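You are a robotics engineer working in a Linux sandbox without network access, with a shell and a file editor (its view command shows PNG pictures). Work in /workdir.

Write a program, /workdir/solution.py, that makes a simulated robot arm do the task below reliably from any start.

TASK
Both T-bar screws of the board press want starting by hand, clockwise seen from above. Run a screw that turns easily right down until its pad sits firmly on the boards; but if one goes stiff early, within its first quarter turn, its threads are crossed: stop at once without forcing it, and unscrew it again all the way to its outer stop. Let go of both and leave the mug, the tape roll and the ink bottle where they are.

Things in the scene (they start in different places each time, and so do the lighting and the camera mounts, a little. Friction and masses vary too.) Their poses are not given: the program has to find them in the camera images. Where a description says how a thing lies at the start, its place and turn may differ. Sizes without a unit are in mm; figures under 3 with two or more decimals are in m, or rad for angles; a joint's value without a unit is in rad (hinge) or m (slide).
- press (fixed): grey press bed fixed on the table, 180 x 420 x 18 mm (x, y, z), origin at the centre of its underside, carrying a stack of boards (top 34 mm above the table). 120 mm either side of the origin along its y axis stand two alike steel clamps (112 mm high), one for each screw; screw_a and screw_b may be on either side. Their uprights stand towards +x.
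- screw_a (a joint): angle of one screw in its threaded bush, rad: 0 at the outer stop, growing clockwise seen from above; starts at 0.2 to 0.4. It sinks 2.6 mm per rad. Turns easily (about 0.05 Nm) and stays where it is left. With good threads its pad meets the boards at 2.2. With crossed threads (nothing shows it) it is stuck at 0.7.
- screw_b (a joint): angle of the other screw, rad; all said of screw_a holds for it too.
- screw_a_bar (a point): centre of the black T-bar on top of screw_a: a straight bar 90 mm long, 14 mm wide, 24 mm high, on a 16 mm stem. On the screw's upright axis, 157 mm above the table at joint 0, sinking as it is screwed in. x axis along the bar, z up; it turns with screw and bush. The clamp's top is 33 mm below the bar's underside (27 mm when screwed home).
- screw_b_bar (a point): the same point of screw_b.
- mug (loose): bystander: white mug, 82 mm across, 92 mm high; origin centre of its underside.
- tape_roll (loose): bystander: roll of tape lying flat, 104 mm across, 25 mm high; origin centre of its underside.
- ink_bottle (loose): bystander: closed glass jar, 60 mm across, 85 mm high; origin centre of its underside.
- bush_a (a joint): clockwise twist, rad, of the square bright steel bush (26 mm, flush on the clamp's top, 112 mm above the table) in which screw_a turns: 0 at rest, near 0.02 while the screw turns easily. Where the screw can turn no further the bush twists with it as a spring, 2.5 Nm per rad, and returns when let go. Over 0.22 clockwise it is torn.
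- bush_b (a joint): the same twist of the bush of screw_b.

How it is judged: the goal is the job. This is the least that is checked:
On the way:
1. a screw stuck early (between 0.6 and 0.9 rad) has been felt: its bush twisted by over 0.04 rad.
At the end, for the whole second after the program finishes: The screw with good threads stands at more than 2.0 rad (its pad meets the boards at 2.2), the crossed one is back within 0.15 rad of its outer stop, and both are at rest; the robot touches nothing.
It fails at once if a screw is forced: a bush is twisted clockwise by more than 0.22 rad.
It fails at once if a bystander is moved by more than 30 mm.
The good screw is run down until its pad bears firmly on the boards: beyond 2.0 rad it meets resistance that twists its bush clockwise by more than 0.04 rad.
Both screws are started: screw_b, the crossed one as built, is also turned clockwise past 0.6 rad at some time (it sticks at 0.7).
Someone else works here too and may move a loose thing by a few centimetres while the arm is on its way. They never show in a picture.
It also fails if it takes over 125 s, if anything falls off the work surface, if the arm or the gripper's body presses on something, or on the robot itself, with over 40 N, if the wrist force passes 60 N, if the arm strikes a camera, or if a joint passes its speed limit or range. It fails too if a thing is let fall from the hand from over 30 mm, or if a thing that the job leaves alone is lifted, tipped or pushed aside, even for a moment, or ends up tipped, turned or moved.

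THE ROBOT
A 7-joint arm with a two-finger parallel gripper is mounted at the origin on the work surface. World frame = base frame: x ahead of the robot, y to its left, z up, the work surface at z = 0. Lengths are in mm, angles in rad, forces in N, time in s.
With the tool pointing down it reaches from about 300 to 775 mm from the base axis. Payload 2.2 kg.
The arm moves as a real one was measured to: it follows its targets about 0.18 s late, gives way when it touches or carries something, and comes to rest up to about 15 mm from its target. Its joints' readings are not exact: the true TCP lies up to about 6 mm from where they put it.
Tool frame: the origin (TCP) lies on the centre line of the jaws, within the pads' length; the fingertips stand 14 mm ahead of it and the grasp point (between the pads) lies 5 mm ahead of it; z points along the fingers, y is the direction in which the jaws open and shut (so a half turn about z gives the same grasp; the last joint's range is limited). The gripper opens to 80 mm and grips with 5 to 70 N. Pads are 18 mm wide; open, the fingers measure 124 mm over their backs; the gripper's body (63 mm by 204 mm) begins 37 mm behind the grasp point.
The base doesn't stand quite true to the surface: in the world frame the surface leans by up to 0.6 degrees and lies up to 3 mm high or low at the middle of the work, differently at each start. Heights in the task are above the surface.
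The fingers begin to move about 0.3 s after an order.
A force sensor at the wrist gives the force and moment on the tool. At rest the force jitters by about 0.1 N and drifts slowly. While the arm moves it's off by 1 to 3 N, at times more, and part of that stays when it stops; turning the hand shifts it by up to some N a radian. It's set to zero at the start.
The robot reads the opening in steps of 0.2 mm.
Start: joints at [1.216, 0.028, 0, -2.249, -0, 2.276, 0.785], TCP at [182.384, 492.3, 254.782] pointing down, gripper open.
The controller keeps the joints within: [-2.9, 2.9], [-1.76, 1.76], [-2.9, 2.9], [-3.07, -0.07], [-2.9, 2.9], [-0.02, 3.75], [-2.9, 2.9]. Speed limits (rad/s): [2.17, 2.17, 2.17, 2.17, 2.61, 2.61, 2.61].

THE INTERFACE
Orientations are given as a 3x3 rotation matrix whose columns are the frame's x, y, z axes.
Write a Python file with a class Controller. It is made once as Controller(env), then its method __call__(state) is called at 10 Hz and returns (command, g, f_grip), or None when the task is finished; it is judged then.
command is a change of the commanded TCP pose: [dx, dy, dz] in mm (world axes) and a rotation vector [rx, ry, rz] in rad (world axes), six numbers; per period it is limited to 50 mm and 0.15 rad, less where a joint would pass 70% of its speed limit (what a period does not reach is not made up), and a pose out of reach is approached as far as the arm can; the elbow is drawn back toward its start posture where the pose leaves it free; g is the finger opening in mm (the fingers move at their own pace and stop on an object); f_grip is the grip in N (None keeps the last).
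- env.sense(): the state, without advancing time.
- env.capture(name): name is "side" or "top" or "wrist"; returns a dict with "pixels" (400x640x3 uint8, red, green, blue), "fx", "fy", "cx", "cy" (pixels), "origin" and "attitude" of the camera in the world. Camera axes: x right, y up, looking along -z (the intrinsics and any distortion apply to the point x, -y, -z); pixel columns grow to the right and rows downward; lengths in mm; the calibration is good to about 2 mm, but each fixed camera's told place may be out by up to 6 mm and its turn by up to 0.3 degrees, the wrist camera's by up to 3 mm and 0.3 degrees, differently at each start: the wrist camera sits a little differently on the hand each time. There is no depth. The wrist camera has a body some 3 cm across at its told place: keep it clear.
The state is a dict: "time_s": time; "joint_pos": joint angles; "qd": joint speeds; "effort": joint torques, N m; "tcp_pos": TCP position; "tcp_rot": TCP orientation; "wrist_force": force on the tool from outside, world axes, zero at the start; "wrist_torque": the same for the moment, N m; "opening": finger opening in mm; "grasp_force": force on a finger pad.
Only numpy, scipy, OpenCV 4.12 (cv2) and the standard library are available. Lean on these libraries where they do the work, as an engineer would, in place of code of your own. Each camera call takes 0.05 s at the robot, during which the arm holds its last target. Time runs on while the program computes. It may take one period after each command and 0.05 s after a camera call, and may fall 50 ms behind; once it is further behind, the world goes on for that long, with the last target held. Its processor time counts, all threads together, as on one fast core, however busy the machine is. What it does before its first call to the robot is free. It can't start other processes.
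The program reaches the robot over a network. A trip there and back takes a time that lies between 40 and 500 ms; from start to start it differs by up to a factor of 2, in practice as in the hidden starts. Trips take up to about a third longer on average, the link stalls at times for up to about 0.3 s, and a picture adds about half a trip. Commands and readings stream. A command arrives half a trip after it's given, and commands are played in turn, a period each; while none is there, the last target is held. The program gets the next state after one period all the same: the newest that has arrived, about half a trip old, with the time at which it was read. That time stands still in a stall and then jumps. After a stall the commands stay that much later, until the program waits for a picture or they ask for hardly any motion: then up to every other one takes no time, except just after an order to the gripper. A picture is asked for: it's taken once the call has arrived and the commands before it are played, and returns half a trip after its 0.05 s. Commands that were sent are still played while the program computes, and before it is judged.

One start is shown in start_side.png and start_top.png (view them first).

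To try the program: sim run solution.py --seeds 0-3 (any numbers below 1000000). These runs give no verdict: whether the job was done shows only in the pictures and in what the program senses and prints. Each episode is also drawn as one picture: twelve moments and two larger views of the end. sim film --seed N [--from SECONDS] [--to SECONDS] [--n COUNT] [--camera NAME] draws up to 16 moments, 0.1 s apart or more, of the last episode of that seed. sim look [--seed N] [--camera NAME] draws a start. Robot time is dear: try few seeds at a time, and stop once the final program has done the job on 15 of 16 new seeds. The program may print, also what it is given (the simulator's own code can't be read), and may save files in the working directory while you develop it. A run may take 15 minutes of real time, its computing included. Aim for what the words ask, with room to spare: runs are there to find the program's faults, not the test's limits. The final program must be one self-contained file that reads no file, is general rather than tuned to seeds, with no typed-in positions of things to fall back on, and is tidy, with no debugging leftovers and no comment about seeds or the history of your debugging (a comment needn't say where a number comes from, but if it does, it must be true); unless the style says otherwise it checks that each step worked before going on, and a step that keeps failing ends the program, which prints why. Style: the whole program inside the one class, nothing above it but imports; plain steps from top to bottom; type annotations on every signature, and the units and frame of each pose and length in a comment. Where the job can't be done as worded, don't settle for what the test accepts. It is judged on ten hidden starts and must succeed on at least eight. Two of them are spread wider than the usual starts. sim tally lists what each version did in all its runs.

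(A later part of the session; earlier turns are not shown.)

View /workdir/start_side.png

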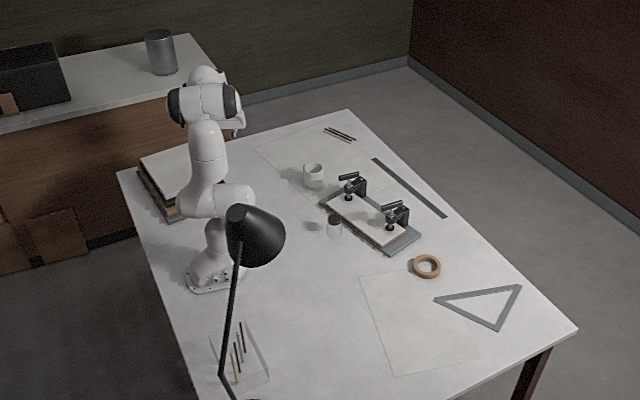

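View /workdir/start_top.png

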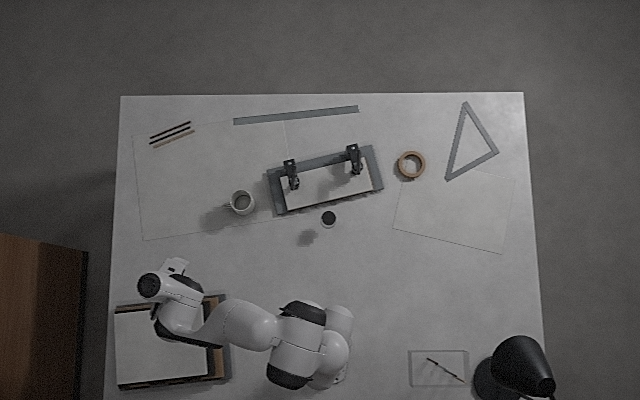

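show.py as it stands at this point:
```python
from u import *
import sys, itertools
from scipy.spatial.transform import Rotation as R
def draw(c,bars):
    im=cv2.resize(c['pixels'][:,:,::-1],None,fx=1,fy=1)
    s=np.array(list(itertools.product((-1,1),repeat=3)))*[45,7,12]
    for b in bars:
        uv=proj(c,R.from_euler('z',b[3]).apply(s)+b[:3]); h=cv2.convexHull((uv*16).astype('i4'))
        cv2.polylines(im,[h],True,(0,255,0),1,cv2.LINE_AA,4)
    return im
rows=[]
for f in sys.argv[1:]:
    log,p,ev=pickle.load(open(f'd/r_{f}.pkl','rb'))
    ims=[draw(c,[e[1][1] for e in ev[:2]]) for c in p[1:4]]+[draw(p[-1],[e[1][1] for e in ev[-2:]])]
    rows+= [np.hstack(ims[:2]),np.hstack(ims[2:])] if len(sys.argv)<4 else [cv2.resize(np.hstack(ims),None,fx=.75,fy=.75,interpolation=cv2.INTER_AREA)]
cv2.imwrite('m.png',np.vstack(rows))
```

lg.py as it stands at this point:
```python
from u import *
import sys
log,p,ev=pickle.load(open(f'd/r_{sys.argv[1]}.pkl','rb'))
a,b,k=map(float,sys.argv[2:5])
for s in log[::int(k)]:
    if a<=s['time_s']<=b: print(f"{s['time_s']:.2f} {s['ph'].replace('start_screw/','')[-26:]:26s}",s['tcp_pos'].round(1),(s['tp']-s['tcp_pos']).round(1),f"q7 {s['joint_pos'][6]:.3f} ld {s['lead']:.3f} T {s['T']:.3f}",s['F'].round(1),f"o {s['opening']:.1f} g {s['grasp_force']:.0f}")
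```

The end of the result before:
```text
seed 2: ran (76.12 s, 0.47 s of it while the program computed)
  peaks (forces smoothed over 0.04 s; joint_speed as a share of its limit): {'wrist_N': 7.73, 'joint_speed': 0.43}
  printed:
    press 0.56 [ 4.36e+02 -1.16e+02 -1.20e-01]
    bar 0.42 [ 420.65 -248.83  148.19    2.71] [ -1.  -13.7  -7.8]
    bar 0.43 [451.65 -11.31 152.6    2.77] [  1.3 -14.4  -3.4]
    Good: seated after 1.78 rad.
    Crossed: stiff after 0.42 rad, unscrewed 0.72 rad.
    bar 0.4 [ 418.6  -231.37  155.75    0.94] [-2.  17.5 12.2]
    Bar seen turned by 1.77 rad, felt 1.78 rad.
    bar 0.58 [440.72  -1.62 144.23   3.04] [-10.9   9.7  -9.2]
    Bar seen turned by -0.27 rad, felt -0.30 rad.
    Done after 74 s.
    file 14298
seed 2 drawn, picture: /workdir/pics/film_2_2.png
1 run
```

```bash
cd /workdir; python3 show.py 14298; python3 lg.py 14298 12 76 3
```

View /workdir/m.png

View /workdir/pics/film_2_2.png

```text
12.58 find_bars/look/move/glide  [ 410.2 -125.   289.5] [ -2.8 -19.6   0.5] q7 0.661 ld -0.012 T 0.001 [-0.1 -0.3 -0.1] o 80.0 g 0
12.88 find_bars/look/move/glide  [ 409.4 -127.6  289.5] [ -8.3 -69.3   0.5] q7 0.653 ld -0.011 T -0.006 [-0.   0.6  0.1] o 80.0 g 0
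13.18 find_bars/look/move/glide  [ 400.8 -153.3  289. ] [  -7.8 -111.     1. ] q7 0.589 ld -0.011 T -0.010 [-0.2  0.3 -0.2] o 80.0 g 0
13.48 find_bars/look/move/glide  [ 390.  -211.9  290.1] [  -4.3 -112.2   -0.1] q7 0.459 ld -0.014 T -0.004 [-0.1 -0.1  0. ] o 80.0 g 0
13.79 find_bars/look/move/glide  [ 381.5 -280.5  290. ] [  0.4 -75.5  -0. ] q7 0.322 ld -0.014 T -0.001 [-0.4 -1.5  0.4] o 80.0 g 0
14.09 bars/look/move/settle/wait [ 377.1 -328.4  288.6] [  4.5 -29.8   1.4] q7 0.234 ld -0.012 T -0.005 [ 0.4 -0.6  0.1] o 80.0 g 0
14.39 bars/look/move/settle/wait [ 376.  -352.9  287.1] [ 5.6 -5.3  2.9] q7 0.189 ld -0.013 T -0.001 [-0.1 -0.8 -0.1] o 80.0 g 0
14.68 bars/look/move/settle/wait [ 377.  -354.   287.1] [ 4.6 -4.2  2.9] q7 0.187 ld -0.012 T 0.002 [-0.1 -0.1  0. ] o 80.0 g 0
14.99 bars/look/move/settle/wait [ 377.1 -353.9  287.3] [ 4.5 -4.4  2.7] q7 0.187 ld -0.012 T -0.004 [-0.3 -0.1 -0. ] o 80.0 g 0
15.28 bars/look/move/settle/wait [ 377.1 -353.9  287.4] [ 4.6 -4.3  2.6] q7 0.187 ld -0.013 T -0.007 [-0.4 -0.   0. ] o 80.0 g 0
15.57 bars/look/move/settle/wait [ 377.1 -353.9  287.4] [ 4.5 -4.4  2.6] q7 0.187 ld -0.013 T -0.010 [-0.3  0.   0. ] o 80.0 g 0
15.89 bars/look/move/settle/wait [ 377.  -353.9  287.5] [ 4.6 -4.3  2.5] q7 0.186 ld -0.013 T -0.005 [-0.3 -0.   0. ] o 80.0 g 0
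16.18 bars/look/move/settle/wait [ 377.  -353.9  287.6] [ 4.6 -4.3  2.4] q7 0.186 ld -0.013 T -0.002 [-0.4  0.1  0.1] o 80.0 g 0
16.48 bars/look/move/settle/wait [ 377.  -353.9  287.6] [ 4.6 -4.3  2.4] q7 0.186 ld -0.013 T -0.002 [-0.3  0.   0.1] o 80.0 g 0
16.77 bars/look/move/settle/wait [ 377.  -353.9  287.6] [ 4.6 -4.3  2.4] q7 0.185 ld -0.013 T -0.010 [-0.2 -0.  -0. ] o 80.0 g 0
17.07 bars/look/move/settle/wait [ 377.  -353.9  287.6] [ 4.6 -4.3  2.4] q7 0.185 ld -0.013 T -0.012 [-0.2  0.1 -0.1] o 80.0 g 0
17.38 bars/look/move/settle/wait [ 377.  -353.9  287.7] [ 4.6 -4.3  2.3] q7 0.185 ld -0.013 T -0.005 [-0.3 -0.  -0.1] o 80.0 g 0
18.34 take_hold/move/glide       [ 377.  -353.9  287.7] [ 7.2  3.  -2. ] q7 0.184 ld 0.008 T -0.003 [-0.1 -0.  -0.1] o 80.0 g 0
18.66 take_hold/move/glide       [ 377.2 -353.6  287.6] [ 18.9  36.  -21.7] q7 0.184 ld 0.104 T 0.003 [-0.3 -0.2  0.1] o 80.0 g 0
18.95 take_hold/move/glide       [ 383.5 -344.2  283. ] [ 27.4  68.1 -41.7] q7 0.213 ld 0.210 T 0.003 [-0.1 -0.4  0.2] o 67.5 g 0
19.25 take_hold/move/glide       [ 397.2 -308.6  261.5] [ 22.7  57.9 -35.4] q7 0.383 ld 0.183 T -0.003 [-0.4 -1.   0.3] o 56.1 g 0
19.53 take_hold/move/settle/wait [ 408.2 -276.5  242.6] [ 12.4  27.7 -17.6] q7 0.535 ld 0.102 T -0.005 [-0.1 -0.4 -0. ] o 55.9 g 0
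19.85 take_hold/move/settle/wait [ 416.4 -251.1  227.7] [ 4.2  2.2 -2.7] q7 0.657 ld 0.034 T -0.009 [-0.4  0.  -0.4] o 55.9 g 0
20.16 take_hold/move/settle/wait [ 416.8 -249.4  226.5] [ 3.9  0.6 -1.5] q7 0.669 ld 0.024 T -0.003 [-0.3 -0.1 -0. ] o 55.9 g 0
20.43 take_hold/glide            [ 416.8 -249.4  226.5] [  4.8   0.7 -20.3] q7 0.669 ld 0.024 T -0.004 [-0.1 -0.2  0.1] o 55.9 g 0
20.76 take_hold/glide            [ 416.9 -249.4  226.2] [  6.7   1.  -57.7] q7 0.670 ld 0.024 T -0.003 [ 0.  -0.   0.4] o 55.9 g 0
21.05 take_hold/glide            [ 417.7 -248.7  209. ] [  6.8   0.4 -59.3] q7 0.672 ld 0.023 T -0.009 [-0.   0.3  1.1] o 55.9 g 0
21.36 take_hold/settle/wait      [ 419.7 -247.6  168.8] [  4.8  -0.6 -19.1] q7 0.676 ld 0.022 T -0.005 [-0.3  0.2  0.1] o 55.9 g 0
21.66 take_hold/settle/wait      [ 420.4 -247.3  149. ] [ 4.1 -0.9  0.7] q7 0.677 ld 0.021 T -0.001 [-0.  -0.2 -0. ] o 55.9 g 0
21.95 take_hold/trim/glide       [ 420.5 -247.3  148.9] [ 4.1 -1.5  1.7] q7 0.677 ld 0.030 T -0.010 [ 0.1 -0.2  0.1] o 55.9 g 0
22.26 take_hold/trim/settle/wait [ 420.5 -247.4  148.9] [ 4.2 -2.   2.6] q7 0.677 ld 0.039 T -0.003 [ 0.  -0.3  0.3] o 55.9 g 0
22.54 take_hold/trim/settle/wait [ 421.3 -248.6  149.5] [ 3.3 -0.8  2. ] q7 0.686 ld 0.029 T -0.004 [ 0.  -0.4  0.2] o 55.9 g 0
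22.85 take_hold/trim/settle/wait [ 421.7 -249.6  149.8] [3.  0.2 1.7] q7 0.691 ld 0.023 T -0.004 [ 0.  -0.2  0.2] o 55.9 g 0
23.16 take_hold/trim/settle/wait [ 421.7 -249.5  149.8] [2.1 0.6 2.8] q7 0.691 ld 0.028 T -0.005 [-0.1 -0.1  0.2] o 55.9 g 0
23.46 take_hold/trim/settle/wait [ 421.8 -249.6  149.9] [2.1 0.8 2.8] q7 0.692 ld 0.027 T -0.003 [-0.1 -0.1  0.3] o 55.9 g 0
23.74 take_hold/trim/settle/wait [ 422. -250.  150.] [1.9 1.1 2.7] q7 0.693 ld 0.025 T -0.006 [-0.1 -0.   0.3] o 55.9 g 0
24.05 take_hold/trim/glide       [ 422.  -249.9  150. ] [0.8 2.  3.6] q7 0.693 ld 0.027 T -0.005 [-0.  -0.2  0.3] o 55.9 g 0
24.36 take_hold/trim/settle/wait [ 422.  -249.9  150. ] [0.8 2.  3.6] q7 0.693 ld 0.026 T 0.000 [-0.  -0.   0.3] o 55.9 g 0
24.66 take_hold/trim/settle/wait [ 422.2 -249.7  150. ] [0.6 1.8 3.6] q7 0.693 ld 0.023 T -0.007 [-0.  -0.1  0.4] o 55.9 g 0
24.95 take_hold/trim/glide       [ 422.2 -249.7  150. ] [-0.1  2.1  4. ] q7 0.693 ld 0.022 T -0.007 [ 0.  -0.1  0.4] o 55.9 g 0
25.23 take_hold/trim/settle/wait [ 422.2 -249.7  150. ] [-0.7  2.5  4.5] q7 0.693 ld 0.022 T -0.003 [-0.  -0.1  0.3] o 55.9 g 0
25.55 take_hold/trim/settle/wait [ 422.3 -249.7  150. ] [-0.7  2.4  4.5] q7 0.693 ld 0.021 T -0.004 [-0.2 -0.2  0.2] o 55.9 g 0
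25.86 take_hold/trim/settle/wait [ 422.3 -249.7  150. ] [-0.7  2.4  4.5] q7 0.693 ld 0.021 T -0.008 [ 0.  -0.2  0.2] o 55.9 g 0
26.14 take_hold/close_on_bar     [ 422.3 -249.7  150. ] [-0.7  2.4  4.5] q7 0.693 ld 0.021 T -0.005 [-0.1 -0.1 -0.1] o 55.9 g 0
26.45 take_hold/close_on_bar     [ 422.3 -249.6  150. ] [-0.7  2.4  4.5] q7 0.693 ld 0.021 T -0.008 [-0.  -0.2 -0.1] o 55.9 g 0
26.74 take_hold/close_on_bar     [ 422.3 -249.6  150. ] [-0.7  2.4  4.5] q7 0.693 ld 0.021 T -0.004 [ 0.1 -0.2 -0. ] o 41.0 g 0
27.04 take_hold/close_on_bar     [ 424.6 -245.5  150.1] [-3.  -1.6  4.5] q7 0.694 ld 0.023 T 0.069 [-2.1 -3.  -0.5] o 14.9 g 50
27.34 take_hold/close_on_bar     [ 424.  -246.4  150.1] [-2.4 -0.7  4.5] q7 0.694 ld 0.021 T -0.010 [ 0.6  1.1 -0.2] o 14.9 g 50
27.66 turn_until_stiff/stroke    [ 424.  -246.4  150.1] [-2.4 -0.7  4.2] q7 0.694 ld 0.111 T -0.014 [ 0.6  1.2 -0.1] o 14.9 g 50
27.95 turn_until_stiff/stroke    [ 423.9 -246.5  150.1] [-2.4 -0.6  4.1] q7 0.705 ld 0.134 T 0.032 [ 0.5  1.3 -0.1] o 14.9 g 50
28.25 turn_until_stiff/stroke    [ 423.7 -246.8  149.9] [-2.1 -0.3  4.1] q7 0.782 ld 0.128 T 0.027 [ 1.2  0.6 -0.9] o 14.9 g 50
28.56 turn_until_stiff/stroke    [ 423.5 -247.   149.8] [-2.  -0.2  4.1] q7 0.822 ld 0.130 T 0.041 [ 1.2  0.8 -0.9] o 14.9 g 50
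28.84 turn_until_stiff/stroke    [ 423.3 -247.2  149.7] [-1.7  0.   4.1] q7 0.886 ld 0.134 T 0.029 [ 1.2  0.5 -1.2] o 14.9 g 50
29.15 turn_until_stiff/stroke    [ 423.2 -247.3  149.6] [-1.6  0.2  4.1] q7 0.928 ld 0.131 T 0.039 [ 1.3  0.3 -1.6] o 14.9 g 50
29.46 turn_until_stiff/stroke    [ 422.9 -247.5  149.4] [-1.3  0.4  4.1] q7 0.995 ld 0.132 T 0.036 [ 1.3 -0.  -2. ] o 14.9 g 50
29.76 turn_until_stiff/stroke    [ 422.7 -247.7  149.3] [-1.1  0.5  4. ] q7 1.040 ld 0.126 T 0.050 [ 1.   0.  -2.4] o 14.9 g 50
30.04 turn_until_stiff/stroke    [ 422.4 -247.8  149.1] [-0.8  0.7  3.9] q7 1.101 ld 0.129 T 0.042 [ 1.2 -0.5 -2.6] o 14.9 g 50
30.36 turn_until_stiff/stroke    [ 422.2 -247.9  149. ] [-0.5  0.8  3.8] q7 1.149 ld 0.128 T 0.044 [ 1.2 -0.6 -2.7] o 14.9 g 50
30.63 turn_until_stiff/stroke    [ 422.  -248.1  148.9] [-0.2  0.9  3.6] q7 1.206 ld 0.128 T 0.046 [ 0.9 -0.8 -3. ] o 14.9 g 50
30.96 turn_until_stiff/stroke    [ 421.7 -248.2  148.7] [0.1 1.  3.6] q7 1.262 ld 0.102 T 0.036 [ 1.  -1.1 -3.1] o 14.9 g 50
31.26 turn_until_stiff/stroke    [ 421.6 -248.3  148.6] [0.3 1.  3.3] q7 1.297 ld 0.130 T 0.040 [ 1.3 -1.  -3.5] o 14.9 g 50
31.56 turn_until_stiff/stroke    [ 421.5 -248.4  148.6] [0.5 1.  3.1] q7 1.320 ld 0.127 T 0.048 [ 1.1 -1.  -3.5] o 14.9 g 50
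31.86 turn_until_stiff/stroke    [ 421.1 -248.5  148.4] [0.9 1.1 2.9] q7 1.385 ld 0.128 T 0.045 [ 1.1 -0.9 -3.5] o 14.9 g 50
32.12 turn_until_stiff/stroke    [ 421.  -248.5  148.3] [1.1 1.  2.7] q7 1.417 ld 0.127 T 0.047 [ 0.9 -1.3 -3.6] o 14.9 g 50
32.45 turn_until_stiff/stroke    [ 420.8 -248.6  148.2] [1.4 1.  2.5] q7 1.466 ld 0.124 T 0.055 [ 0.7 -1.1 -3.5] o 14.9 g 50
32.76 turn_until_stiff/stroke    [ 420.5 -248.6  148.1] [1.7 1.  2.3] q7 1.516 ld 0.130 T 0.040 [ 0.7 -1.4 -3.5] o 14.9 g 50
33.06 turn_until_stiff/stroke    [ 420.3 -248.7  148. ] [1.9 1.  2.1] q7 1.552 ld 0.126 T 0.050 [ 0.7 -1.5 -3.5] o 14.9 g 50
33.35 turn_until_stiff/stroke    [ 420.1 -248.7  147.8] [2.2 0.9 1.9] q7 1.604 ld 0.125 T 0.052 [ 0.8 -1.3 -3.5] o 14.9 g 50
33.66 turn_until_stiff/stroke    [ 419.9 -248.8  147.7] [2.4 0.9 1.7] q7 1.642 ld 0.122 T 0.060 [ 0.4 -1.4 -3.2] o 14.9 g 50
33.94 turn_until_stiff/stroke    [ 419.7 -248.8  147.6] [2.6 0.9 1.6] q7 1.687 ld 0.121 T 0.063 [ 0.4 -1.7 -3.4] o 14.9 g 50
34.25 turn_until_stiff/stroke    [ 419.5 -248.9  147.5] [2.8 0.8 1.4] q7 1.738 ld 0.128 T 0.044 [ 0.2 -1.5 -2.9] o 14.9 g 50
34.47 turn_until_stiff/stroke    [ 419.3 -248.9  147.4] [3.  0.8 1.3] q7 1.765 ld 0.126 T 0.050 [-0.1 -1.2 -2.9] o 14.9 g 50
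34.86 turn_until_stiff/stroke    [ 419.  -248.9  147.2] [3.2 0.8 1.2] q7 1.830 ld 0.122 T 0.060 [-0.6 -1.2 -2.3] o 14.9 g 50
35.16 turn_until_stiff/stroke    [ 418.9 -248.9  147.1] [3.4 0.7 1.2] q7 1.869 ld 0.128 T 0.044 [-0.9 -1.1 -2.2] o 14.9 g 50
35.46 turn_until_stiff/stroke    [ 418.7 -248.9  147. ] [3.6 0.7 1.1] q7 1.916 ld 0.123 T 0.058 [-1.4 -0.5 -1.7] o 14.9 g 50
35.74 turn_until_stiff/stroke    [ 418.5 -248.9  146.8] [3.7 0.7 1.1] q7 1.961 ld 0.123 T 0.057 [-1.5 -0.5 -1.4] o 14.9 g 50
36.06 turn_until_stiff/stroke    [ 418.3 -248.8  146.7] [3.9 0.7 1.1] q7 2.006 ld 0.121 T 0.063 [-2.2 -0.3 -0.6] o 14.9 g 50
36.34 turn_until_stiff/stroke    [ 418.1 -248.8  146.6] [4.  0.7 1.1] q7 2.053 ld 0.122 T 0.059 [-2.5 -0.2 -0.1] o 14.9 g 50
36.65 turn_until_stiff/stroke    [ 417.9 -248.8  146.5] [4.1 0.6 1.2] q7 2.098 ld 0.117 T 0.073 [-2.8 -0.1  0.4] o 14.9 g 50
36.96 turn_until_stiff/stroke    [ 417.8 -248.7  146.4] [4.2 0.6 1.2] q7 2.144 ld 0.119 T 0.067 [-3.2  0.5  0.9] o 14.9 g 50
37.25 turn_until_stiff/stroke    [ 417.6 -248.7  146.2] [4.2 0.6 1.3] q7 2.187 ld 0.121 T 0.063 [-3.5  0.6  1.4] o 14.9 g 50
37.56 turn_until_stiff/stroke    [ 417.5 -248.6  146.1] [4.1 0.6 1.4] q7 2.232 ld 0.113 T 0.081 [-4.1  0.9  2.2] o 14.9 g 50
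37.85 turn_until_stiff/stroke    [ 417.3 -248.5  146. ] [3.9 0.5 1.7] q7 2.276 ld 0.109 T 0.087 [-4.6  1.3  4. ] o 14.9 g 50
38.16 turn_until_stiff/stroke    [ 417.2 -248.4  146. ] [3.5 0.6 2. ] q7 2.316 ld 0.094 T 0.130 [-5.5  2.   4.8] o 14.9 g 50
38.46 turn_until_stiff/stroke    [ 417.1 -248.3  146. ] [3.2 0.7 2.4] q7 2.347 ld 0.087 T 0.148 [-5.4  1.9  4.8] o 14.9 g 50
38.74 turn_until_stiff/stroke    [ 416.9 -248.2  146. ] [2.9 0.7 2.7] q7 2.383 ld 0.084 T 0.156 [-5.4  1.9  4.5] o 14.9 g 50
39.06 turn_until_stiff/stroke    [ 416.7 -248.1  146. ] [2.6 0.8 3.1] q7 2.409 ld 0.072 T 0.185 [-5.2  1.8  4.2] o 14.9 g 50
39.35 turn_until_stiff/stroke    [ 416.5 -248.   146. ] [2.4 0.9 3.2] q7 2.438 ld 0.112 T 0.193 [-4.6  1.7  3.9] o 14.9 g 50
39.66 turn_until_stiff/stroke    [ 416.4 -248.   146. ] [2.2 0.9 3.4] q7 2.457 ld 0.107 T 0.207 [-4.3  1.6  3.4] o 14.9 g 50
39.96 turn_until_stiff/stroke    [ 416.1 -247.8  146. ] [2.1 0.9 3.7] q7 2.499 ld 0.094 T 0.239 [-4.7  1.9  3.9] o 14.9 g 50
40.26 turn_until_stiff/stroke    [ 415.9 -247.7  146. ] [1.9 0.9 3.9] q7 2.537 ld 0.087 T 0.258 [-4.1  1.7  3.4] o 14.9 g 50
40.52 turn_until_stiff/stroke    [ 415.8 -247.6  146. ] [1.7 1.  4.1] q7 2.552 ld 0.081 T 0.272 [-4.3  1.8  3.2] o 14.9 g 50
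40.85 turn_until_stiff/stroke    [ 415.6 -247.5  146. ] [1.6 1.  4.2] q7 2.590 ld 0.071 T 0.298 [-3.8  1.9  3. ] o 14.9 g 50
41.14 let_go/glide               [ 415.5 -247.4  146. ] [1.7 0.9 4.2] q7 2.605 ld -0.067 T 0.311 [-3.6  1.9  2.8] o 14.9 g 50
41.43 let_go/wait                [ 415.4 -247.3  146. ] [1.8 0.8 4.2] q7 2.627 ld -0.154 T 0.321 [-3.4  1.7  2.6] o 14.9 g 50
41.76 let_go/wait                [ 415.4 -247.3  146. ] [1.8 0.8 4.2] q7 2.613 ld -0.129 T 0.163 [-2.8  1.   1.9] o 14.9 g 50
42.04 let_go/wait                [ 415.4 -247.3  146. ] [1.8 0.8 4.2] q7 2.524 ld -0.040 T -0.028 [ 1.  -2.3 -2.5] o 14.9 g 50
42.36 let_go/wait                [ 415.4 -247.3  146. ] [1.8 0.8 4.2] q7 2.512 ld -0.027 T -0.034 [ 1.6 -2.6 -2.7] o 14.9 g 50
42.64 let_go/wait                [ 416.9 -244.9  146. ] [ 0.4 -1.6  4.2] q7 2.512 ld -0.021 T -0.001 [ 0.1  0.2 -0.1] o 35.5 g 0
42.96 let_go/rise/glide          [ 417.1 -244.5  146. ] [ 0.2 -2.  13.4] q7 2.512 ld -0.020 T 0.003 [-0.1  0.2 -0.2] o 55.8 g 0
43.25 let_go/rise/glide          [ 417.1 -244.5  146. ] [ 0.2 -2.  50.5] q7 2.512 ld -0.020 T -0.007 [-0.2  0.2 -0.1] o 55.9 g 0
43.55 let_go/rise/glide          [ 417.5 -244.5  156.6] [-0.3 -2.  70.2] q7 2.512 ld -0.020 T -0.006 [ 0.   0.4 -0.6] o 55.9 g 0
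43.80 let_go/rise/settle/wait    [ 417.6 -244.2  190. ] [-0.3 -2.3 39.2] q7 2.512 ld -0.020 T 0.000 [ 0.6  1.1 -0.2] o 55.9 g 0
44.15 let_go/rise/settle/wait    [ 416.5 -243.3  223.1] [ 0.7 -3.2  6.1] q7 2.512 ld -0.020 T 0.005 [-0.1  0.3  0.1] o 55.9 g 0
44.45 let_go/rise/settle/wait    [ 416.4 -243.   223.8] [ 0.9 -3.4  5.4] q7 2.512 ld -0.020 T 0.004 [-0.1  0.4 -0.4] o 55.9 g 0
44.76 take_hold/move/glide       [ 416.5 -242.9  223.8] [ 1.  -2.3  5.4] q7 2.512 ld -0.048 T -0.005 [ 0.1  0.4 -0.2] o 55.9 g 0
45.06 take_hold/move/glide       [ 416.6 -242.7  223.8] [1.4 1.4 5.3] q7 2.508 ld -0.126 T -0.003 [ 0.   0.4 -0.4] o 55.9 g 0
45.33 take_hold/move/glide       [ 417.2 -241.6  223.8] [1.8 6.8 5.2] q7 2.474 ld -0.226 T 0.000 [-0.4  0.5 -0.4] o 55.9 g 0
45.65 take_hold/move/glide       [ 418.8 -238.8  223.8] [ 1.4 12.8  5. ] q7 2.384 ld -0.315 T -0.006 [-0.1  0.2 -0.3] o 55.9 g 0
45.95 take_hold/move/glide       [ 421.1 -234.8  223.8] [ 0.7 19.7  4.8] q7 2.251 ld -0.405 T -0.002 [-0.1  0.3 -0.4] o 55.9 g 0
46.25 take_hold/move/glide       [ 423.8 -226.9  222.9] [-0.1 24.6  5.5] q7 2.074 ld -0.484 T -0.004 [-0.5  0.2 -0.4] o 55.9 g 0
46.55 take_hold/move/glide       [ 425.3 -215.5  222.9] [ 0.6 27.8  5.2] q7 1.855 ld -0.551 T -0.009 [-0.4  0.1 -0.8] o 55.9 g 0
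46.83 take_hold/move/glide       [ 426.5 -203.2  223.3] [ 1.7 31.3  4.6] q7 1.615 ld -0.622 T -0.007 [-0.8 -0.  -0.2] o 55.9 g 0
47.16 take_hold/move/glide       [ 428.3 -187.3  223.4] [ 2.3 32.2  4.2] q7 1.306 ld -0.637 T -0.005 [-0.4  0.6 -1.1] o 55.9 g 0
47.44 take_hold/move/glide       [ 430.4 -172.   223.4] [ 2.8 34.3  3.9] q7 1.013 ld -0.683 T -0.006 [-0.5 -0.2 -0.1] o 55.9 g 0
47.76 take_hold/move/glide       [ 433.3 -153.4  223.3] [ 2.4 33.3  3.7] q7 0.666 ld -0.677 T -0.002 [-0.8 -0.5 -0.2] o 55.9 g 0
48.06 take_hold/move/glide       [ 436.4 -135.2  222.9] [ 1.9 32.5  3.7] q7 0.329 ld -0.675 T -0.004 [ 0.5 -0.3 -0.6] o 55.9 g 0
48.33 take_hold/move/glide       [ 439.1 -119.3  222.5] [ 1.6 33.3  3.8] q7 0.029 ld -0.701 T -0.005 [ 0.2 -0.1  0.1] o 55.9 g 0
48.63 take_hold/move/glide       [ 442.3 -101.5  221.9] [ 0.8 31.4  4.1] q7 -0.311 ld -0.659 T -0.007 [-0.1  1.  -0.8] o 55.9 g 0
48.92 take_hold/move/glide       [445.1 -85.2 221.4] [ 0.1 29.6  4.4] q7 -0.619 ld -0.624 T 0.001 [ 0.3  0.5 -0.8] o 55.9 g 0
49.25 take_hold/move/glide       [447.9 -67.8 221.2] [-0.8 25.1  4.4] q7 -0.938 ld -0.538 T -0.001 [ 0.1  0.1 -0.1] o 55.9 g 0
49.55 take_hold/move/glide       [449.6 -53.1 221.1] [-1.  21.4  4.3] q7 -1.206 ld -0.470 T -0.000 [1.2 0.3 0. ] o 55.9 g 0
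49.85 take_hold/move/glide       [450.4 -40.1 220.9] [-0.5 17.2  4.3] q7 -1.442 ld -0.393 T 0.001 [ 0.1  0.3 -0.5] o 55.9 g 0
50.13 take_hold/move/glide       [450.9 -29.8 220.8] [-0.  13.3  4.3] q7 -1.630 ld -0.317 T -0.005 [ 0.6  0.6 -0.6] o 55.9 g 0
50.44 take_hold/move/glide       [451.3 -21.  220.7] [0.2 8.4 4.3] q7 -1.794 ld -0.218 T -0.003 [ 0.8  0.3 -0.3] o 55.9 g 0
50.76 take_hold/move/glide       [451.5 -14.7 220.7] [0.2 3.4 4.3] q7 -1.912 ld -0.113 T -0.005 [ 0.3  0.6 -0.6] o 55.9 g 0
51.05 take_hold/move/settle/wait [451.6 -11.6 220.7] [0.1 0.3 4.3] q7 -1.974 ld -0.044 T 0.003 [ 0.5  0.4 -0.3] o 55.9 g 0
51.35 take_hold/move/settle/wait [451.6 -10.9 220.7] [ 0.1 -0.4  4.3] q7 -1.993 ld -0.023 T 0.001 [ 0.3  0.5 -0.3] o 55.9 g 0
51.66 take_hold/glide            [451.6 -10.9 220.7] [ 0.1 -0.4  2.4] q7 -1.995 ld -0.022 T 0.000 [0. 0. 0.] o 55.9 g 0
51.95 take_hold/glide            [451.6 -10.9 220.7] [  0.1  -0.6 -22.6] q7 -1.995 ld -0.022 T 0.005 [ 0.1  0.1 -0.2] o 55.9 g 0
52.23 take_hold/glide            [451.1 -10.9 220.1] [  0.6  -0.8 -52.5] q7 -1.995 ld -0.022 T -0.004 [0.2 0.2 0.2] o 55.9 g 0
52.55 take_hold/settle/wait      [448.1 -10.9 196.3] [  3.6  -0.9 -36.3] q7 -1.996 ld -0.021 T -0.004 [-0.   0.3  0.1] o 55.9 g 0
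52.85 take_hold/settle/wait      [448.2 -11.1 165.4] [ 3.5 -0.7 -5.5] q7 -1.996 ld -0.021 T -0.001 [-0.2 -0.3 -0.6] o 55.9 g 0
53.16 take_hold/settle/wait      [448.2 -11.1 159.4] [ 3.5 -0.6  0.5] q7 -1.996 ld -0.021 T -0.001 [0.1 0.1 0.1] o 55.9 g 0
53.46 take_hold/trim/glide       [448.3 -11.1 159.4] [ 5.4 -0.8 -1.8] q7 -1.996 ld -0.033 T 0.006 [-0.   0.2 -0.1] o 55.9 g 0
53.75 take_hold/trim/settle/wait [448.5 -11.1 159.5] [ 5.9 -0.8 -2.6] q7 -1.997 ld -0.037 T -0.000 [ 0.2  0.1 -0. ] o 55.9 g 0
54.06 take_hold/trim/settle/wait [452.1 -11.2 159.6] [ 2.3 -0.7 -2.7] q7 -2.009 ld -0.025 T -0.004 [-0.1  0.1  0.1] o 55.9 g 0
54.33 take_hold/trim/settle/wait [451.9 -11.2 158.8] [ 2.5 -0.7 -2. ] q7 -2.012 ld -0.022 T -0.003 [-0.1  0.1 -0.1] o 55.9 g 0
54.63 take_hold/trim/settle/wait [451.9 -11.2 158.8] [ 2.2 -0.7 -4.5] q7 -2.012 ld -0.027 T 0.006 [ 0.1  0.1 -0. ] o 55.9 g 0
54.95 take_hold/trim/settle/wait [452.1 -11.2 158.5] [ 2.1 -0.7 -4.2] q7 -2.013 ld -0.025 T 0.000 [-0.1  0.1  0. ] o 55.9 g 0
55.26 take_hold/trim/settle/wait [451.7 -11.2 156.3] [ 2.5 -0.7 -2. ] q7 -2.015 ld -0.024 T -0.004 [-0.   0.2 -0. ] o 55.9 g 0
55.54 take_hold/close_on_bar     [451.7 -11.2 156.2] [ 2.5 -0.7 -1.9] q7 -2.015 ld -0.024 T -0.000 [-0.1 -0.   0.1] o 55.9 g 0
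55.86 take_hold/close_on_bar     [451.7 -11.3 156.2] [ 2.5 -0.7 -1.9] q7 -2.015 ld -0.024 T 0.001 [-0.1 -0.   0.1] o 55.9 g 0
56.12 take_hold/close_on_bar     [451.7 -11.3 156.2] [ 2.5 -0.7 -1.9] q7 -2.015 ld -0.024 T -0.008 [-0.1 -0.   0. ] o 48.4 g 0
56.46 take_hold/close_on_bar     [453.1  -7.1 156.3] [ 1.2 -4.7 -2.1] q7 -2.015 ld -0.014 T -0.059 [ 3.7  4.6 -1.4] o 15.5 g 5
56.74 take_hold/close_on_bar     [453.6  -6.7 156.3] [ 0.7 -5.1 -2.1] q7 -2.015 ld -0.013 T -0.035 [1.  2.3 0.2] o 14.4 g 50
57.05 turn_until_stiff/stroke    [453.6  -6.7 156.3] [ 0.7 -5.1 -2.2] q7 -2.015 ld 0.047 T -0.039 [1.3 2.2 0.2] o 14.4 g 50
57.35 turn_until_stiff/stroke    [453.6  -6.7 156.3] [ 0.8 -5.  -2.5] q7 -2.015 ld 0.137 T -0.037 [1.3 2.3 0.2] o 14.4 g 50
57.66 turn_until_stiff/stroke    [453.6  -6.7 156.3] [ 0.8 -5.  -2.6] q7 -1.968 ld 0.133 T 0.032 [ 0.9  0.9 -0.2] o 14.4 g 50
57.92 turn_until_stiff/stroke    [453.5  -6.9 156.1] [ 0.9 -4.7 -2.6] q7 -1.897 ld 0.134 T 0.031 [0.2 0.6 0.2] o 14.4 g 50
58.26 turn_until_stiff/stroke    [453.4  -7.2 156. ] [ 1.  -4.5 -2.5] q7 -1.836 ld 0.132 T 0.034 [ 0.1  0.5 -0.2] o 14.4 g 50
58.53 turn_until_stiff/stroke    [453.3  -7.4 155.8] [ 1.1 -4.3 -2.5] q7 -1.784 ld 0.125 T 0.053 [0.1 0.8 0.3] o 14.4 g 50
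58.84 turn_until_stiff/stroke    [453.1  -7.6 155.6] [ 1.3 -4.1 -2.5] q7 -1.719 ld 0.127 T 0.048 [0.  1.  0.1] o 14.4 g 50
59.16 turn_until_stiff/stroke    [453.   -7.8 155.5] [ 1.4 -3.9 -2.5] q7 -1.661 ld 0.127 T 0.049 [-0.2  0.8  0. ] o 14.4 g 50
59.46 turn_until_stiff/stroke    [452.8  -7.9 155.3] [ 1.6 -3.8 -2.5] q7 -1.597 ld 0.129 T 0.043 [-0.   0.5  0.3] o 14.4 g 50
59.75 turn_until_stiff/stroke    [452.7  -8.1 155.2] [ 1.7 -3.6 -2.5] q7 -1.542 ld 0.103 T 0.109 [-1.   0.2  1. ] o 14.4 g 50
60.05 turn_until_stiff/stroke    [452.6  -8.2 155.2] [ 1.7 -3.4 -2.3] q7 -1.488 ld -0.010 T 0.228 [-1.9  0.6  2.3] o 14.4 g 50
60.36 turn_until_stiff/stroke    [452.6  -8.3 155.2] [ 1.6 -3.4 -1.9] q7 -1.466 ld -0.121 T 0.271 [-2.3  0.2  3. ] o 14.4 g 50
60.66 turn_until_stiff/stroke    [452.6  -8.3 155.2] [ 1.5 -3.3 -1.5] q7 -1.495 ld -0.175 T 0.169 [-1.3  1.5  2.9] o 14.4 g 50
60.95 turn_until_stiff/stroke    [452.6  -8.2 155.2] [ 1.5 -3.3 -1.2] q7 -1.573 ld -0.150 T 0.010 [0.2 2.2 2.1] o 14.4 g 50
61.23 turn_until_stiff/stroke    [452.7  -7.9 155.2] [ 1.4 -3.5 -1.1] q7 -1.650 ld -0.111 T -0.088 [0.9 2.3 2.5] o 14.4 g 50
61.54 turn_until_stiff/stroke    [452.9  -7.7 155.3] [ 1.2 -3.6 -0.8] q7 -1.696 ld -0.108 T -0.096 [0.4 1.7 4.1] o 14.4 g 50
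61.84 turn_until_stiff/stroke    [453.   -7.6 155.4] [ 1.1 -3.6 -0.5] q7 -1.747 ld -0.108 T -0.095 [0.5 2.  4.5] o 14.4 g 50
62.16 turn_until_stiff/stroke    [453.1  -7.4 155.6] [ 1.1 -3.7 -0.2] q7 -1.786 ld -0.106 T -0.099 [0.7 1.7 4.2] o 14.4 g 50
62.45 turn_until_stiff/stroke    [453.2  -7.2 155.7] [ 1.1 -3.7  0.1] q7 -1.840 ld -0.111 T -0.088 [0.9 1.9 4. ] o 14.4 g 50
62.76 turn_until_stiff/stroke    [453.3  -7.1 155.8] [ 1.  -3.8  0.3] q7 -1.876 ld -0.110 T -0.091 [0.9 1.9 3.8] o 14.4 g 50
63.06 turn_until_stiff/stroke    [453.4  -6.8 156. ] [ 1.  -3.8  0.5] q7 -1.930 ld -0.110 T -0.089 [1.2 2.1 3.8] o 14.4 g 50
63.33 turn_until_stiff/stroke    [453.4  -6.7 156.1] [ 1.  -3.8  0.7] q7 -1.967 ld -0.107 T -0.097 [1.2 2.  3.4] o 14.4 g 50
63.64 turn_until_stiff/stroke    [453.6  -6.5 156.2] [ 1.  -3.9  0.9] q7 -2.020 ld -0.103 T -0.107 [1.3 1.8 3.4] o 14.4 g 50
63.94 turn_until_stiff/stroke    [453.6  -6.3 156.3] [ 1.  -4.   1.1] q7 -2.063 ld -0.108 T -0.095 [1.  2.1 3.2] o 14.4 g 50
64.26 turn_until_stiff/stroke    [453.7  -6.1 156.5] [ 1.  -4.1  1.3] q7 -2.116 ld -0.107 T -0.098 [1.  2.2 3.1] o 14.4 g 50
64.54 turn_until_stiff/stroke    [453.7  -5.9 156.6] [ 1.  -4.1  1.5] q7 -2.160 ld -0.112 T -0.085 [0.9 2.  3. ] o 14.4 g 50
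64.85 turn_until_stiff/stroke    [453.8  -5.7 156.7] [ 1.  -4.2  1.7] q7 -2.208 ld -0.104 T -0.105 [0.9 2.5 3.1] o 14.4 g 50
65.13 turn_until_stiff/stroke    [453.9  -5.5 156.9] [ 1.  -4.3  1.8] q7 -2.254 ld -0.109 T -0.093 [0.6 2.2 2.8] o 14.4 g 50
65.45 turn_until_stiff/stroke    [453.9  -5.3 157. ] [ 0.9 -4.3  2. ] q7 -2.302 ld -0.105 T -0.101 [0.6 2.1 2.7] o 14.4 g 50
65.76 turn_until_stiff/stroke    [453.9  -5.1 157. ] [ 1.  -4.4  2.1] q7 -2.354 ld -0.075 T -0.177 [1.  2.8 2.8] o 14.4 g 50
66.06 let_go/glide               [453.9  -5.  157. ] [ 1.  -4.5  2.1] q7 -2.392 ld 0.084 T -0.254 [0.8 2.9 2.4] o 14.4 g 50
66.35 let_go/wait                [453.9  -4.9 157. ] [ 1.  -4.6  2.1] q7 -2.402 ld 0.115 T -0.256 [0.7 2.8 2.6] o 14.4 g 50
66.66 let_go/wait                [453.9  -5.  157. ] [ 1.  -4.5  2.1] q7 -2.327 ld 0.038 T -0.114 [0.7 1.5 2.3] o 14.4 g 50
66.94 let_go/wait                [453.9  -5.1 157. ] [ 1.  -4.4  2.1] q7 -2.313 ld 0.024 T -0.075 [0.5 1.6 2.5] o 14.4 g 50
67.26 let_go/wait                [453.9  -5.1 157. ] [ 1.  -4.4  2.1] q7 -2.312 ld 0.024 T -0.050 [0.7 1.4 1.6] o 15.6 g 5
67.56 let_go/wait                [453.9  -7.4 157. ] [ 1.  -2.1  2.1] q7 -2.312 ld 0.019 T -0.006 [-0.2 -0.1 -0.3] o 43.4 g 0
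67.83 let_go/rise/glide          [453.9  -7.4 157. ] [ 1.  -2.  19.1] q7 -2.312 ld 0.018 T -0.008 [-0.2  0.1 -0.2] o 55.9 g 0
68.12 let_go/rise/glide          [453.9  -7.5 157. ] [ 1.  -2.  53.1] q7 -2.312 ld 0.018 T 0.001 [-0.1 -0.  -0. ] o 55.9 g 0
68.46 let_go/rise/glide          [453.7  -7.5 170.1] [ 1.2 -2.  57.1] q7 -2.312 ld 0.018 T -0.006 [-0.2 -0.1 -0.9] o 55.9 g 0
68.75 let_go/rise/settle/wait    [454.3  -7.6 205.5] [ 0.6 -1.9 21.7] q7 -2.312 ld 0.018 T -0.012 [ 0.1  0.1 -0.1] o 55.9 g 0
69.03 let_go/rise/settle/wait    [453.2  -7.6 221. ] [ 1.7 -1.9  6.1] q7 -2.312 ld 0.018 T -0.004 [ 0.1 -0.1  0.1] o 55.9 g 0
69.36 check_bars/look/move/glide [453.1  -7.6 221. ] [ 1.7 -2.1  6.2] q7 -2.312 ld 0.023 T -0.007 [-0.   0.1 -0.4] o 55.9 g 0
69.66 check_bars/look/move/glide [453.1  -7.6 221. ] [ 0.7 -4.7  7.6] q7 -2.312 ld 0.096 T -0.006 [-0.1 -0.  -0.2] o 55.9 g 0
69.96 check_bars/look/move/glide [453.   -8.1 221. ] [-1.4 -9.9 10.8] q7 -2.303 ld 0.242 T 0.006 [-0.2  0.1 -0.3] o 55.9 g 0
70.25 check_bars/look/move/glide [452.5 -11.1 220.9] [ -4.3 -15.3  15.5] q7 -2.226 ld 0.390 T -0.005 [-0.1  0.6 -0.4] o 55.9 g 0
70.55 check_bars/look/move/glide [451.2 -17.7 223.6] [ -7.1 -19.3  18.5] q7 -2.073 ld 0.516 T -0.003 [-0.4  0.7 -0. ] o 55.9 g 0
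70.85 check_bars/look/move/glide [449.  -27.3 229.2] [ -9.7 -22.   19.6] q7 -1.853 ld 0.615 T -0.005 [ 0.6 -0.1  0.3] o 55.9 g 0
71.15 check_bars/look/move/glide [445.8 -38.5 235.7] [-11.7 -24.2  20.4] q7 -1.577 ld 0.682 T -0.002 [ 0.4 -0.2 -0.2] o 55.9 g 0
71.46 check_bars/look/move/glide [441.4 -51.4 243.1] [-12.6 -24.8  20.4] q7 -1.253 ld 0.702 T -0.004 [-0.7  0.4 -0.3] o 55.9 g 0
71.74 check_bars/look/move/glide [436.4 -64.4 250.1] [-12.7 -24.9  20.5] q7 -0.937 ld 0.716 T -0.009 [ 0.   0.2 -0. ] o 55.9 g 0
72.06 check_bars/look/move/glide [430.1 -79.3 257.7] [-11.1 -21.8  19.3] q7 -0.581 ld 0.652 T -0.008 [ 0.2 -0.4  0.3] o 55.9 g 0
72.35 check_bars/look/move/glide [424.1 -92.5 264.1] [ -8.9 -18.6  18.4] q7 -0.269 ld 0.583 T -0.015 [ 0.3 -0.8  0.5] o 55.9 g 0
72.66 check_bars/look/move/glide [ 418.1 -104.6  269.9] [ -5.9 -14.   16.6] q7 0.025 ld 0.464 T -0.018 [-0.2 -0.7 -0.4] o 55.9 g 0
72.95 check_bars/look/move/glide [ 413.8 -113.9  274.8] [-3.4 -9.4 14.3] q7 0.254 ld 0.336 T -0.028 [-0.2 -0.6 -0.4] o 55.9 g 0
73.22 check_bars/look/move/glide [ 411.2 -120.5  278.4] [-1.4 -4.4 11.6] q7 0.418 ld 0.196 T -0.010 [-0.5 -0.2  0. ] o 55.9 g 0
73.56 bars/look/move/settle/wait [ 409.4 -124.8  281. ] [ 0.3 -0.2  9. ] q7 0.540 ld 0.062 T -0.022 [-0.1 -0.3  0. ] o 55.9 g 0
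73.85 bars/look/move/settle/wait [ 409.2 -125.1  281.5] [0.5 0.2 8.5] q7 0.573 ld 0.028 T -0.014 [-0.2 -0.4 -0. ] o 55.9 g 0
74.16                            [ 409.2 -125.3  281.5] [0.6 0.4 8.5] q7 0.577 ld 0.024 T -0.011 [ 0.  -0.2 -0. ] o 55.9 g 0
```

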